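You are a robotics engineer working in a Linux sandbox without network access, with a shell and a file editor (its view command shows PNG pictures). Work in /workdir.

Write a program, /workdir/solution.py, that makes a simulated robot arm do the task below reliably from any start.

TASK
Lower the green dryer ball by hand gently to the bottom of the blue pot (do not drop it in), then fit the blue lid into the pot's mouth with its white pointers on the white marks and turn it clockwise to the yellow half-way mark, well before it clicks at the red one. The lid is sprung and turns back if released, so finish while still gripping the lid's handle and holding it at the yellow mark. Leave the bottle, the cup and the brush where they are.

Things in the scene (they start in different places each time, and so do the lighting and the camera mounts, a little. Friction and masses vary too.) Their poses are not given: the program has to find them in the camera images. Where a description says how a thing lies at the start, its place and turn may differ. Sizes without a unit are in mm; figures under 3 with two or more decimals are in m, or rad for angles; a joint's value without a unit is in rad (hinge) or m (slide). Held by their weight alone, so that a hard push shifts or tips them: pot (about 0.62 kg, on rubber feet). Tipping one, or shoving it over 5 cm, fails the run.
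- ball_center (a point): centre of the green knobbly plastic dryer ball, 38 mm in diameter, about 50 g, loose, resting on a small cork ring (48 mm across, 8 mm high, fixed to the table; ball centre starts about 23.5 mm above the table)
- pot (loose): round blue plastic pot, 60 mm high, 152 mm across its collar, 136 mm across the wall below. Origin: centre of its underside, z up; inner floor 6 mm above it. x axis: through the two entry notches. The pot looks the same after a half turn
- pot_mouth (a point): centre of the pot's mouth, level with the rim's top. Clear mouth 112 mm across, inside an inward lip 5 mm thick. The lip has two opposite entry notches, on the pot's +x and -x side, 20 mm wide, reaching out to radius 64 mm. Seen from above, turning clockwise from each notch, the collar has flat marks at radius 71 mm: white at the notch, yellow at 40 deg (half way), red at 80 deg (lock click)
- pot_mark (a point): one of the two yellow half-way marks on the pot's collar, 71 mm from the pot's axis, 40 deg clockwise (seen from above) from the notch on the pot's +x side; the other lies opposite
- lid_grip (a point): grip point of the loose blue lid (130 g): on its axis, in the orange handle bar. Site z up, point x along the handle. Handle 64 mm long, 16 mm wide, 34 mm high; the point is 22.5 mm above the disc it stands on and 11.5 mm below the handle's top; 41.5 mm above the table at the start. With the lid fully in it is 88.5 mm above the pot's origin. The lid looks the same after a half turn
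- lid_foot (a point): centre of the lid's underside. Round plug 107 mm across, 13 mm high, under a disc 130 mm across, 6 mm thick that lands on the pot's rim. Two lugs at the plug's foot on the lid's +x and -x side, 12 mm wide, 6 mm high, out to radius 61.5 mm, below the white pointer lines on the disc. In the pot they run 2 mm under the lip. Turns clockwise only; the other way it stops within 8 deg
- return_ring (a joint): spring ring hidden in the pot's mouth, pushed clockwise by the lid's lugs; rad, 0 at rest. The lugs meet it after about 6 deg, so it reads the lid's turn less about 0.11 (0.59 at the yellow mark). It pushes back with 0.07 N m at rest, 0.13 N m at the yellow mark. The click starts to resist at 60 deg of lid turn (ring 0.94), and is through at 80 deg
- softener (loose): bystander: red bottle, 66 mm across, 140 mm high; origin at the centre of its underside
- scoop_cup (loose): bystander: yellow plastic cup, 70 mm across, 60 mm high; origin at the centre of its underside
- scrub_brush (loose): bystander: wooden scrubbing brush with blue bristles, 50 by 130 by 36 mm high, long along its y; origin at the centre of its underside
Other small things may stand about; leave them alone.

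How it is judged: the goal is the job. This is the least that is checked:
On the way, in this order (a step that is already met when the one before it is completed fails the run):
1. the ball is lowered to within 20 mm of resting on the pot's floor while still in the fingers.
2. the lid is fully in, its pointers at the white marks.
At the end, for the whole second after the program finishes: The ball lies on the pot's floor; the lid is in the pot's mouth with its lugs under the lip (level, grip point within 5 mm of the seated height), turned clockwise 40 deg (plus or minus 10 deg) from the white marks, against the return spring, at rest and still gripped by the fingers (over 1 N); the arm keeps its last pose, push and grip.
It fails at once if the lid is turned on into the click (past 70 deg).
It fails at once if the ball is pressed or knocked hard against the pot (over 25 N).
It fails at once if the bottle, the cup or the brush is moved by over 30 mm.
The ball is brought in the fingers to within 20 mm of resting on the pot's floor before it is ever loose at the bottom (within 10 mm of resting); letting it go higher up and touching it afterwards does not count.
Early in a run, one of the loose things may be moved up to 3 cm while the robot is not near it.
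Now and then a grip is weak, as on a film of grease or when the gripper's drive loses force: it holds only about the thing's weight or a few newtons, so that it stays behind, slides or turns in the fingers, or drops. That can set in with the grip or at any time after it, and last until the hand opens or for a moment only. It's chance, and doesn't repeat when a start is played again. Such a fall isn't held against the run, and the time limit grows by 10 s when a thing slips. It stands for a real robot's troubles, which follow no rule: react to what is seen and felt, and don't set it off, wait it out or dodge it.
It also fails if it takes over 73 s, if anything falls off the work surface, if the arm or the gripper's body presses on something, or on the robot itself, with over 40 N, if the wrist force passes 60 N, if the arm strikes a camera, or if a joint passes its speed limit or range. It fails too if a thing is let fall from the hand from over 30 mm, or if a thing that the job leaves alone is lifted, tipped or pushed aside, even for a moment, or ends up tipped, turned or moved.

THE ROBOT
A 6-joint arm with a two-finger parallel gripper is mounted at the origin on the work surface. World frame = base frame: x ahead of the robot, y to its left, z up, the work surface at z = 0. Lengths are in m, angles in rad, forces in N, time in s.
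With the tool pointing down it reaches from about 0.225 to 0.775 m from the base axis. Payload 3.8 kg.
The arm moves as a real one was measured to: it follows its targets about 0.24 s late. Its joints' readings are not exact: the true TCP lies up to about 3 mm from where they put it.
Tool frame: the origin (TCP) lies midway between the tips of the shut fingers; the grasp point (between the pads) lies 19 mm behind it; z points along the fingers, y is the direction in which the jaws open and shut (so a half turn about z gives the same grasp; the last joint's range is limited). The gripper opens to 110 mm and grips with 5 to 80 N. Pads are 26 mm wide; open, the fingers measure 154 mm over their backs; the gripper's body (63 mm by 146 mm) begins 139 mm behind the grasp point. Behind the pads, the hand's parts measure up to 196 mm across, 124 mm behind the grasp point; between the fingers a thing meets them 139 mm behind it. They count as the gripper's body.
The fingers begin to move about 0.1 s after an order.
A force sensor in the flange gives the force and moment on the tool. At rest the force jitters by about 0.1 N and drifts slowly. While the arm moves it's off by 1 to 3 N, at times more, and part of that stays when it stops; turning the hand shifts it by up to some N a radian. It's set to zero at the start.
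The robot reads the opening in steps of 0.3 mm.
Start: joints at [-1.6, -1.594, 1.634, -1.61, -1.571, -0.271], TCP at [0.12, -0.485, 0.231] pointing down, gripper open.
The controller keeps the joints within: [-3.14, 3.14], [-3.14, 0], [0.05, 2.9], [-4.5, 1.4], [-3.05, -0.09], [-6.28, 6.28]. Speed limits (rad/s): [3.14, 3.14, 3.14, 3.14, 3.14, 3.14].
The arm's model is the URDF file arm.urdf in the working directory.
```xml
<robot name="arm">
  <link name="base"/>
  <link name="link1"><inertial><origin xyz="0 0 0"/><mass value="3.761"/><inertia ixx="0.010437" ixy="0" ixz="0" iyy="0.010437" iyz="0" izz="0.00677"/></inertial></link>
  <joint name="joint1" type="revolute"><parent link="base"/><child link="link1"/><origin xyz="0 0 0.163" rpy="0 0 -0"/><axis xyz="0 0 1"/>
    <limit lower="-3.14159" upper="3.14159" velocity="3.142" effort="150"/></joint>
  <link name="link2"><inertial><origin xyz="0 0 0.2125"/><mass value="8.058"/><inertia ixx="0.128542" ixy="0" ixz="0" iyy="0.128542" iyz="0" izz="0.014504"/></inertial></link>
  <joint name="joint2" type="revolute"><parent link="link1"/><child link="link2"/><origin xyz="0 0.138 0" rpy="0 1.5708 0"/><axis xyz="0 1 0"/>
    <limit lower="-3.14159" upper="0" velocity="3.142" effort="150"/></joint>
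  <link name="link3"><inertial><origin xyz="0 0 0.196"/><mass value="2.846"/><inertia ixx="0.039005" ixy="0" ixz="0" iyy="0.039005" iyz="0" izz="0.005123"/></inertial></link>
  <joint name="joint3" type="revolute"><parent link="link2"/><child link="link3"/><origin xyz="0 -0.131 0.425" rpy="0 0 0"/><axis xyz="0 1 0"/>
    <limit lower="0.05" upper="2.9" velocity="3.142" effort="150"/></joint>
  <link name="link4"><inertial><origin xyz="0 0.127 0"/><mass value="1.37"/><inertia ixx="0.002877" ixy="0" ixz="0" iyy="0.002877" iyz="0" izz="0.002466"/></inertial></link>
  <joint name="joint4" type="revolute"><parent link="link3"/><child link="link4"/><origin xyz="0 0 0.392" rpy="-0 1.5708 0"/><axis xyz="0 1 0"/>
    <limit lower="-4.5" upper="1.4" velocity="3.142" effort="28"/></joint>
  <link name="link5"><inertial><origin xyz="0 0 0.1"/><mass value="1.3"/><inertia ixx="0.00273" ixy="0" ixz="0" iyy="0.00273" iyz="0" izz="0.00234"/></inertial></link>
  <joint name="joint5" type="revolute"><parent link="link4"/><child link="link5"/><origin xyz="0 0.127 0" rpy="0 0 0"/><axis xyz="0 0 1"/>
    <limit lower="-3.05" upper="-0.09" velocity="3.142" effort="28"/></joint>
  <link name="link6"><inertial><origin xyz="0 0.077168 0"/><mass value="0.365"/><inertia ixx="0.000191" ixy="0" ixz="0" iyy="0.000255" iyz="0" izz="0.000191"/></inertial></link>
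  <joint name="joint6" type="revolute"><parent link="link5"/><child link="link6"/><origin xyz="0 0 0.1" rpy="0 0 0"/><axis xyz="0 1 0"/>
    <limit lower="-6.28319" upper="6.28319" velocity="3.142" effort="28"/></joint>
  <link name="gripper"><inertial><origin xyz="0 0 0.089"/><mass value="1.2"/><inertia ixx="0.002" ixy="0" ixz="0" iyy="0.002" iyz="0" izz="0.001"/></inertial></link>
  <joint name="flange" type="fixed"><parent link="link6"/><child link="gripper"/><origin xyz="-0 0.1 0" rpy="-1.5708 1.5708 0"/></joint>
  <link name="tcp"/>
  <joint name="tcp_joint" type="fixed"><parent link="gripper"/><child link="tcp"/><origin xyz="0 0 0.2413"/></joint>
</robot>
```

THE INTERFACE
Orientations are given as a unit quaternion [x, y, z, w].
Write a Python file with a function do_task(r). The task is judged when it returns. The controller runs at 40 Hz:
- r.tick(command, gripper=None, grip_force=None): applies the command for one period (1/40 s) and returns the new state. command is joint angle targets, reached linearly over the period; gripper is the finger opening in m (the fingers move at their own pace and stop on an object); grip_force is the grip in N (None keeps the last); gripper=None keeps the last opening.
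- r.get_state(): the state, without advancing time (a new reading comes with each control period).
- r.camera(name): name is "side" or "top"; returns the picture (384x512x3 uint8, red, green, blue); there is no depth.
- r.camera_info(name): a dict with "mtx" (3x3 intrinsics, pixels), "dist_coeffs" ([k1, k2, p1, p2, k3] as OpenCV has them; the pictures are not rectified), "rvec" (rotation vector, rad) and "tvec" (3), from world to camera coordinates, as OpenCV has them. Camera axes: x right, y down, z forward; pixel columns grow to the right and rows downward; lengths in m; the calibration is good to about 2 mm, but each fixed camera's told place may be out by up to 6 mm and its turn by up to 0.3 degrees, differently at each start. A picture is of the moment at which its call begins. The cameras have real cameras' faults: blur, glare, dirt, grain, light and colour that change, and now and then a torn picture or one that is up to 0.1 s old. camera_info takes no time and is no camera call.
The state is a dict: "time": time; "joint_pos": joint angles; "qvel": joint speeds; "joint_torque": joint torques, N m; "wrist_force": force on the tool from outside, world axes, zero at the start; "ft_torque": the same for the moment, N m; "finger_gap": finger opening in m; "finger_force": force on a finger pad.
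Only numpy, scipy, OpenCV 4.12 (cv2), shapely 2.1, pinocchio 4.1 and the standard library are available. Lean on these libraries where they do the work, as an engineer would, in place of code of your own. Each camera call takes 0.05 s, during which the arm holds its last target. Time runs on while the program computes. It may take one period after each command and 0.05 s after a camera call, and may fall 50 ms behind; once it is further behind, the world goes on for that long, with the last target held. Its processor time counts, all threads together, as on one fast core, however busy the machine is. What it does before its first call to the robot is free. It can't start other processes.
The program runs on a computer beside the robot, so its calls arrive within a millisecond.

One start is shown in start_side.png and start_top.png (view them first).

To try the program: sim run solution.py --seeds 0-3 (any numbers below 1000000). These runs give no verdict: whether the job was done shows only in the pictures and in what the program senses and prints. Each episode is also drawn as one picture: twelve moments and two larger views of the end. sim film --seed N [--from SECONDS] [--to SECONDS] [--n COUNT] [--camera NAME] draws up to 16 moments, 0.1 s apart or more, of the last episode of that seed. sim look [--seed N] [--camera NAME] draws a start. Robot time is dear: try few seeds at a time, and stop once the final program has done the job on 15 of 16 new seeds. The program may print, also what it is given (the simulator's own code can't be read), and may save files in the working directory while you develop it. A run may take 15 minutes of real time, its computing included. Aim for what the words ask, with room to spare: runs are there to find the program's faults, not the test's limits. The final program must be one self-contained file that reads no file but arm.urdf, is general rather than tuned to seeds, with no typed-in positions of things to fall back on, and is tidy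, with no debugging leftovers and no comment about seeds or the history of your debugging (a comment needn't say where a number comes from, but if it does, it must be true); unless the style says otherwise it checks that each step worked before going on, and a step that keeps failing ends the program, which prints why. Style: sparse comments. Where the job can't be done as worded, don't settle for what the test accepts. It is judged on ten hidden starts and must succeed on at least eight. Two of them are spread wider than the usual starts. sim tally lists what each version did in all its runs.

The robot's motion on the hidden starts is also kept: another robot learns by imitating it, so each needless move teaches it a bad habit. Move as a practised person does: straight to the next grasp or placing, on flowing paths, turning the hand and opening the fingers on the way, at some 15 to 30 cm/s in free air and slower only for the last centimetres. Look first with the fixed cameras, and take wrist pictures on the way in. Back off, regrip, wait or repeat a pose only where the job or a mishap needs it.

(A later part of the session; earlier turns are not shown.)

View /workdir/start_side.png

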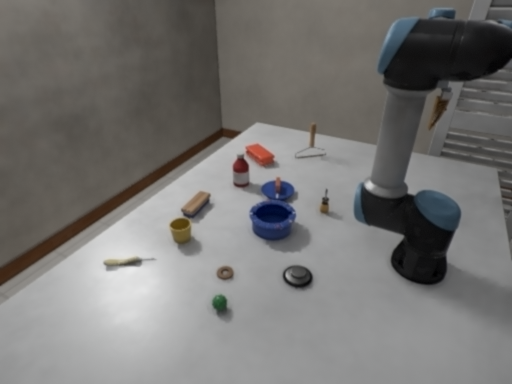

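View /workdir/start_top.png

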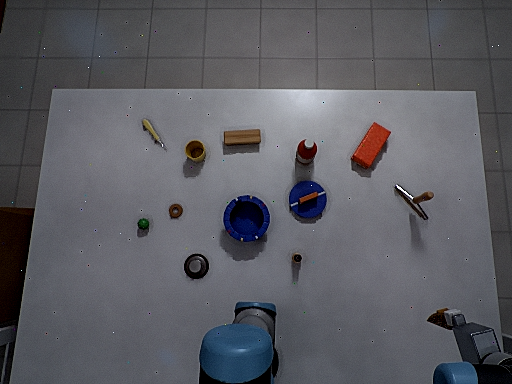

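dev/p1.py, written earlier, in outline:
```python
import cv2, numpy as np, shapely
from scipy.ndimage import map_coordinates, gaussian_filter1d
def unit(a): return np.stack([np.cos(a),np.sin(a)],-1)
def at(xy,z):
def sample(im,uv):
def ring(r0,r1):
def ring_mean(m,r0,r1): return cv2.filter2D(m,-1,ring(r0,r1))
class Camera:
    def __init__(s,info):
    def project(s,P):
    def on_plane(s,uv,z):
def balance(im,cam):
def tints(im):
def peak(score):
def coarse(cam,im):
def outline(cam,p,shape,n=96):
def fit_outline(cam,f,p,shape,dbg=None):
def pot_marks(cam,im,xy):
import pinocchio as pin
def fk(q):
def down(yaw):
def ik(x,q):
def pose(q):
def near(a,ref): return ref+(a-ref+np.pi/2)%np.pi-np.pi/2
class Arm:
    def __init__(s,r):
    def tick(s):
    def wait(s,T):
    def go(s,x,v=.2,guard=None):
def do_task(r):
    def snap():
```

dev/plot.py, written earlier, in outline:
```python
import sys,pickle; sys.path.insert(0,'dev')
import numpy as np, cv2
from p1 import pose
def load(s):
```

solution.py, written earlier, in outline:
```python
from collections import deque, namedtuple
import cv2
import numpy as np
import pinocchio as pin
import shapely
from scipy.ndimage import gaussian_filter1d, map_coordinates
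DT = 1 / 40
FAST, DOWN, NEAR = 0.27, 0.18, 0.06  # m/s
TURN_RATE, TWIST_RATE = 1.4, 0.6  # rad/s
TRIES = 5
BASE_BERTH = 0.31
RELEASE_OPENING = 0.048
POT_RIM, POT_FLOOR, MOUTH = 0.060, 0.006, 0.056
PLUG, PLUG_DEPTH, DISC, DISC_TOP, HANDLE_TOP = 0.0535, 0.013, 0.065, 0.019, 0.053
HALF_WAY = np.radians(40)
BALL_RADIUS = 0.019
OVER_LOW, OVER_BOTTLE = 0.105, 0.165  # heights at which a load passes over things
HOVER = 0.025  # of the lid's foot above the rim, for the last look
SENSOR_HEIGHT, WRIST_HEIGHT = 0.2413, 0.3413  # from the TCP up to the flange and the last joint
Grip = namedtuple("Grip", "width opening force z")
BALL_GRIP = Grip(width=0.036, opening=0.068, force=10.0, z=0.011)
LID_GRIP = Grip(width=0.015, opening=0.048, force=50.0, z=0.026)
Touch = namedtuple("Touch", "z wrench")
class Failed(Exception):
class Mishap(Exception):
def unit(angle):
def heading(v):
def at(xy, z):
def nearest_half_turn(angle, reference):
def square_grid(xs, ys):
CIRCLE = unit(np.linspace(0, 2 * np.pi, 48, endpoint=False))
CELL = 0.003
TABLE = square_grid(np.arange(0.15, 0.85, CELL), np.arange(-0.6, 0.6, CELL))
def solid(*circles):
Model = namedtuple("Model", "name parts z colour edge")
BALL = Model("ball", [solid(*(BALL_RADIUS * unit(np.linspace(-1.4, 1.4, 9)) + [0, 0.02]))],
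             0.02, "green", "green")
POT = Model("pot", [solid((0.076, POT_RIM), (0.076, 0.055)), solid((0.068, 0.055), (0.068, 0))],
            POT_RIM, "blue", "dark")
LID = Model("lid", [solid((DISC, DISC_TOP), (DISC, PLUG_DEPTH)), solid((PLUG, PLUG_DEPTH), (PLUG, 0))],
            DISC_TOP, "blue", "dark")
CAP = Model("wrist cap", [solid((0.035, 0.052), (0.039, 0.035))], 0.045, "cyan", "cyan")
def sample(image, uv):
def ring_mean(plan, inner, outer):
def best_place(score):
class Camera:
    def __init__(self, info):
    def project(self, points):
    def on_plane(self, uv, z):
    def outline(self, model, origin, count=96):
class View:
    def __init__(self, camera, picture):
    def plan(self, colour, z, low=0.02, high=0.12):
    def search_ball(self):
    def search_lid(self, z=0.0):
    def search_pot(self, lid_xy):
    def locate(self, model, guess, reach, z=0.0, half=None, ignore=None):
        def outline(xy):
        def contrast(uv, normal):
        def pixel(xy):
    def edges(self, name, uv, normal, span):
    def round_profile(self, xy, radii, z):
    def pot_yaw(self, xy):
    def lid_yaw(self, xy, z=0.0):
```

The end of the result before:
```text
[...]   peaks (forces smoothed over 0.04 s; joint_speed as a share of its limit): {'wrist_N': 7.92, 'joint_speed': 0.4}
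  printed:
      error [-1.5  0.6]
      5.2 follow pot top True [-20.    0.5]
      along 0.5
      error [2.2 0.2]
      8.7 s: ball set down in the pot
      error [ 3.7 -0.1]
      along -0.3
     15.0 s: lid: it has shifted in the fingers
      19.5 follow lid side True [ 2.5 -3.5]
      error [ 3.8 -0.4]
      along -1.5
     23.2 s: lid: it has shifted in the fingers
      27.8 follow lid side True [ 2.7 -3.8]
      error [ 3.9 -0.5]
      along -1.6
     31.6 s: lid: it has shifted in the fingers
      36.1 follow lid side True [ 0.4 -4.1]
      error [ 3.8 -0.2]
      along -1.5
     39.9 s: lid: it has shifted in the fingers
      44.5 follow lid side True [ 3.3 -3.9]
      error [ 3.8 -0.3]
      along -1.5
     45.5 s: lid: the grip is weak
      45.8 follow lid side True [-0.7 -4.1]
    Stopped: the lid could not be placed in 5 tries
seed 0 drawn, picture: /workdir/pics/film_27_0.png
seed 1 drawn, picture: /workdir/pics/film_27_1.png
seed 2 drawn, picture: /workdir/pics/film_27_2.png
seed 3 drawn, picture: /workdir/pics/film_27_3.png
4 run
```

```bash
cd /workdir; cat > dev/t6.py <<'E'
import sys,pickle,time; sys.path.insert(0,'.'); sys.path.insert(0,'dev')
from solution import *
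from p1 import pose
np.set_printoptions(precision=1,suppress=True,linewidth=200)
T=[]
for s in sys.argv[1:]:
    d=pickle.load(open(f'dev/data/r{s}.pkl','rb')); N=d['notes']; k=N['hover_pic']; cam=Camera(d['info']['side'])
    n,st,im=d['pics'][k+1]; x=pose(st['joint_pos']); v=View(cam,im)
    axis=x[:2]+N['along']*unit(N['yaw']); off=N['error']+N['rim_offset']; z=x[2]-LID_GRIP.z
    xy,seen=v.locate(LID,axis+off,.03,z,half='far'); print(s,x*1e3,(xy-off-axis)*1e3,seen)
    u0=cam.project(at(axis+off,z)).astype(int)-32
    for src in(im[...,::-1],cv2.cvtColor(np.uint8(np.clip(v.maps['blue']*800+50,0,255)),8)):
        I=cv2.resize(src[u0[1]:u0[1]+64,u0[0]:u0[0]+64],None,fx=7,fy=7,interpolation=cv2.INTER_CUBIC)
        for p,c in((axis+off,(0,255,0)),(xy,(0,0,255))):
            for q in cam.outline(LID,at(p,z))[0]: cv2.circle(I,tuple(((q-u0+.5)*7).astype(int)),1,c)
        T.append(I)
cv2.imwrite('/tmp/z.png',np.vstack([np.hstack(T[i:i+4]) for i in range(0,len(T),4)]))
E
ls -la dev/data/r*; python3 dev/t6.py 0 3 2 2; python3 dev/plot.py 2 27.5 31.5
```

View /tmp/z.png

View /tmp/plot2.png

```text
-rw-r--r-- 1 agent agent 24037912 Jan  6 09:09 dev/data/r0.pkl
-rw-r--r-- 1 agent agent 23136594 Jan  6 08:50 dev/data/r1.pkl
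-rw-r--r-- 1 agent agent 16022788 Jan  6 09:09 dev/data/r2.pkl
-rw-r--r-- 1 agent agent 22106603 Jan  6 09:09 dev/data/r3.pkl
0 [ 519.6    3.   111.3 -680.6] [-1.   1.6] 0.8297872340425532
Traceback (most recent call last):
  File "/workdir/dev/t6.py", line 9, in <module>
    axis=x[:2]+N['along']*unit(N['yaw']); off=N['error']+N['rim_offset']; z=x[2]-LID_GRIP.z
               ~^^^^^^^^^
KeyError: 'along'
```

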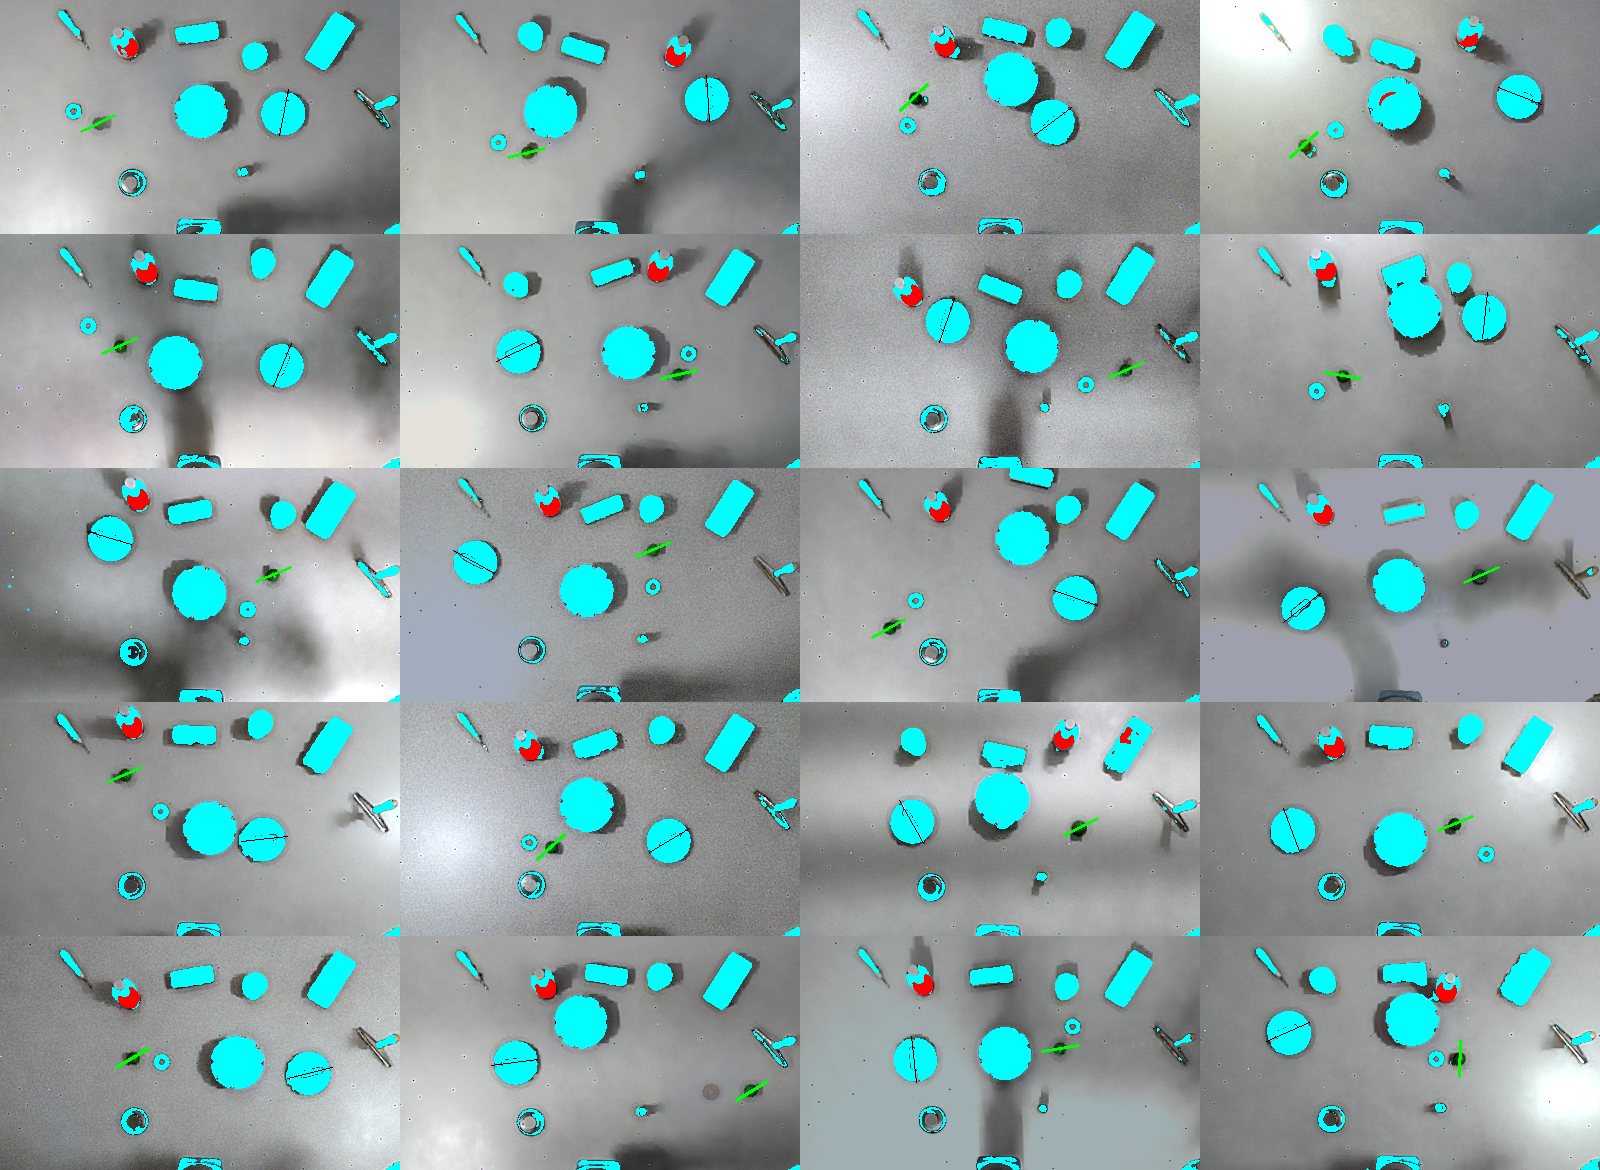

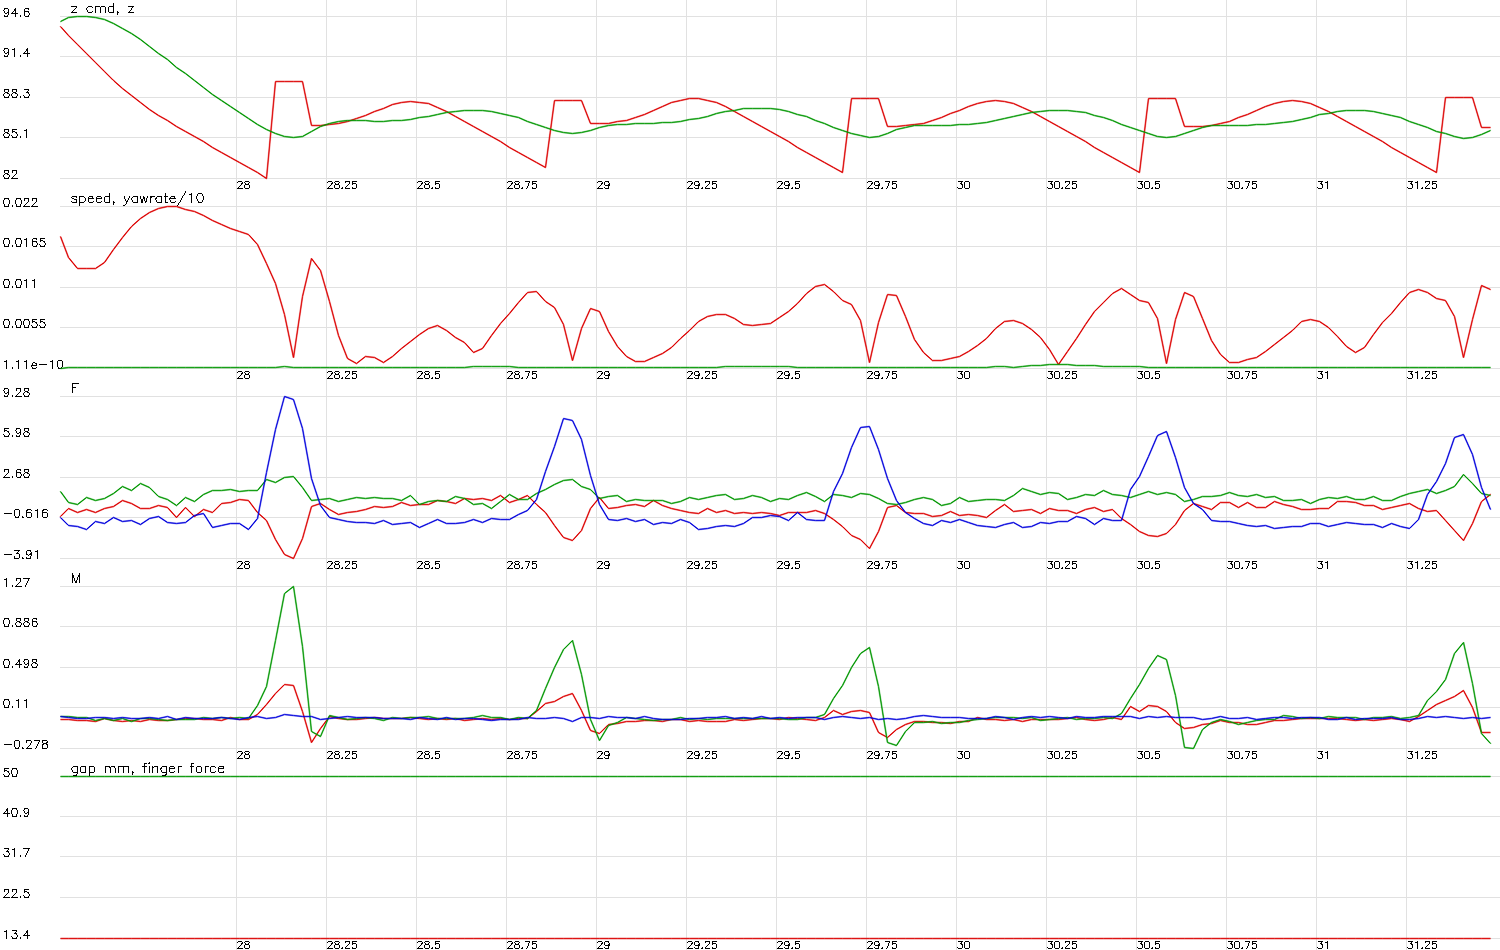

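```bash
cd /workdir; python3 dev/plot.py 0 13.5 16.5; python3 - <<'E'
import sys; sys.path.insert(0,'dev')
from plot import *
np.set_printoptions(precision=2,suppress=True,linewidth=200)
D=load(2); t=D['t']; F=D['F']; M=D['M']
for a,b in((18.5,26.5),(44,52)):
  m=(t>a)&(t<b); 
  from scipy.ndimage import median_filter
  f=(F-median_filter(F,(41,1)))[m]; mm=(M-median_filter(M,(41,1)))[m]; k=np.linalg.norm(mm[:,:2],axis=1)>.25
  print('lateral: F per M',np.linalg.lstsq(mm[k,:2],f[k],rcond=None)[0],k.sum(),np.abs(mm).max(0))
for t0 in (28.15,28.92,29.75,53.5,54.3,55.1,55.9):
  i=np.argmin(abs(t-t0)); i=i-6+np.argmax(F[i-6:i+6,2]); z=np.r_[np.median(F[i-16:i-5],0),np.median(M[i-16:i-5],0)]
  print(t[i])
  for j in range(i-3,i+4):
    w=np.r_[F[j],M[j]]-z; print('   ',w,np.array([-(w[4]+.267*w[0]),w[3]-.267*w[1]])/w[2]*1e3,(D['x'][j,:3]-D['x'][i-4,:3])*1e3)
E
cat > dev/t6b.py <<'E'
E
sed -i "s/k=N\['hover_pic'\]/k=N['hover_pic']; N.setdefault('along',0)/" dev/t6.py
```

View /tmp/plot0.png

View /workdir/pics/film_27_3.png

```text
lateral: F per M [[ 0.9   3.06 -1.05]
 [-2.57  0.52 -0.82]] 16 [0.44 0.41 0.03]
lateral: F per M [[ 0.18  2.55  0.29]
 [-3.23 -0.28  0.04]] 16 [0.42 0.42 0.03]
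28.1333
    [-0.34  0.32  0.34  0.05  0.13  0.02] [-110.5  -112.98] [ 0.02 -0.01 -0.44]
    [-1.04  1.28  4.04  0.14  0.31 -0.  ] [ -8.23 -49.37] [ 0.05 -0.01 -0.84]
    [-2.53  1.    7.54  0.25  0.75  0.01] [-9.62 -2.06] [ 0.12 -0.02 -1.15]
    [-3.75  1.44 10.3   0.34  1.2   0.03] [-19.47  -4.72] [ 0.17 -0.03 -1.4 ]
    [-4.06  1.51  9.99  0.33  1.27  0.03] [-18.82  -7.31] [ 0.16 -0.02 -1.51]
    [-2.44  0.61  7.64  0.08  0.69  0.01] [ -5.1  -11.19] [ 0.1  -0.01 -1.36]
    [ 0.15 -0.45  3.57 -0.22 -0.12  0.02] [ 21.79 -28.8 ] [ 0.18 -0.07 -1.02]
28.9083
    [-0.34  0.68  1.83  0.07  0.07  0.01] [ 13.02 -61.01] [ 0.01 -0.   -0.27]
    [-0.93  0.99  4.13  0.15  0.28  0.  ] [ -8.11 -27.79] [ 0.05 -0.   -0.52]
    [-1.98  1.43  6.18  0.17  0.48  0.01] [  7.7  -33.94] [ 0.12 -0.01 -0.71]
    [-3.03  1.73  8.41  0.22  0.65  0.01] [ 18.98 -29.32] [ 0.2  -0.02 -0.9 ]
    [-3.24  1.79  8.31  0.25  0.74 -0.02] [ 14.89 -27.82] [ 0.24 -0.02 -0.98]
    [-2.44  1.24  6.71  0.08  0.42  0.01] [ 34.92 -37.53] [ 0.24 -0.02 -0.9 ]
    [-0.66  1.    3.8  -0.11 -0.02  0.02] [ 50.94 -99.66] [ 0.25 -0.04 -0.71]
29.7583
    [-1.13  0.15  3.74  0.04  0.32  0.01] [-5.38  0.72] [ 0.02  0.02 -0.24]
    [-1.86  0.03  5.83  0.07  0.49 -0.  ] [ 0.79 10.67] [ 0.05  0.02 -0.46]
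    [-2.15  0.34  7.52  0.08  0.62 -0.01] [-5.91 -1.14] [ 0.09  0.02 -0.66]
    [-2.93  0.21  7.59  0.07  0.68 -0.  ] [13.05  1.76] [ 0.1   0.02 -0.78]
    [-1.51 -0.08  5.74 -0.13  0.31 -0.02] [ 16.85 -18.12] [ 0.07  0.04 -0.69]
    [ 0.45 -0.47  3.33 -0.17 -0.23 -0.01] [ 33.74 -12.84] [ 0.09  0.03 -0.47]
    [ 0.54 -0.58  1.54 -0.09 -0.26 -0.01] [75.36 39.08] [ 0.13  0.03 -0.2 ]
53.5583
    [ 1.24  0.61  3.76  0.31 -0.24 -0.  ] [-24.94  38.02] [ 0.08  0.   -0.37]
    [ 1.34  1.31  5.53  0.47 -0.21 -0.02] [-27.65  22.71] [ 0.24  0.03 -0.62]
    [ 1.63  2.03  7.11  0.62 -0.22  0.  ] [-30.73  11.32] [ 0.38  0.06 -0.87]
    [ 1.8   2.25  7.55  0.61 -0.32 -0.  ] [-20.72   1.86] [ 0.47  0.1  -0.99]
    [ 1.28  2.03  5.56  0.54 -0.28  0.01] [-11.8    0.07] [ 0.45  0.13 -0.89]
    [-0.22  1.89  3.16  0.34 -0.02 -0.01] [ 25.4  -50.26] [ 0.35  0.12 -0.67]
    [-0.67  1.3   1.84  0.21  0.1   0.02] [ 44.73 -76.95] [ 0.22  0.09 -0.39]
54.3583
    [0.22 1.32 4.01 0.32 0.03 0.01] [-22.47  -7.67] [ 0.12  0.   -0.2 ]
    [0.57 1.61 5.53 0.46 0.04 0.  ] [-34.22   6.18] [ 0.23  0.04 -0.4 ]
    [ 0.65  1.75  6.98  0.64  0.03 -0.01] [-29.12  24.66] [ 0.34  0.08 -0.62]
    [ 1.36  1.76  7.01  0.64 -0.03 -0.  ] [-47.7   23.87] [ 0.41  0.13 -0.73]
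    [ 1.    1.79  4.76  0.58 -0.06 -0.01] [-43.93  21.28] [ 0.41  0.14 -0.67]
    [ 0.73  0.59  3.51  0.4   0.13 -0.03] [-93.25  68.85] [ 0.34  0.16 -0.51]
    [ 0.6   0.82  1.97  0.27  0.24 -0.  ] [-206.24   27.64] [ 0.26  0.12 -0.3 ]
55.1583
    [ 0.31  0.87  3.86  0.3   0.04 -0.01] [-31.07  17.25] [ 0.12  0.02 -0.19]
    [ 0.54  1.56  5.71  0.46  0.03 -0.  ] [-30.66   6.97] [ 0.22  0.05 -0.4 ]
    [ 0.75  2.29  6.94  0.62  0.06 -0.03] [-36.86   1.19] [ 0.32  0.08 -0.61]
    [ 0.9   2.37  7.17  0.63 -0.05 -0.  ] [-25.87   0.08] [ 0.39  0.14 -0.74]
    [ 1.37  2.06  5.94  0.55 -0.07 -0.03] [-50.04   0.12] [ 0.37  0.16 -0.68]
    [ 0.37  1.35  3.91  0.34  0.1  -0.03] [-50.53  -5.5 ] [ 0.3   0.16 -0.52]
    [-0.03  0.7   2.38  0.14  0.17  0.01] [-66.36 -19.48] [ 0.23  0.11 -0.29]
55.9333
    [ 0.31 -0.42  1.56  0.01 -0.01 -0.02] [-49.    81.34] [ 0.01  0.01 -0.28]
    [ 0.77  0.18  3.75  0.12 -0.11 -0.01] [-26.77  19.09] [ 0.04  0.01 -0.56]
    [ 0.18  1.05  5.01  0.26 -0.06 -0.02] [ 1.63 -4.41] [ 0.15  0.03 -0.76]
    [ 0.05  1.66  5.57  0.41 -0.05 -0.  ] [ 6.7  -5.37] [ 0.25  0.07 -0.97]
    [ 0.4   1.75  5.44  0.39 -0.12 -0.01] [  1.69 -14.56] [ 0.31  0.11 -1.09]
    [ 0.16  1.32  3.52  0.28 -0.07 -0.01] [  7.06 -21.52] [ 0.29  0.14 -1.02]
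    [-0.34  0.19  2.17  0.09  0.09 -0.03] [ 2.15 16.74] [ 0.21  0.13 -0.85]
```

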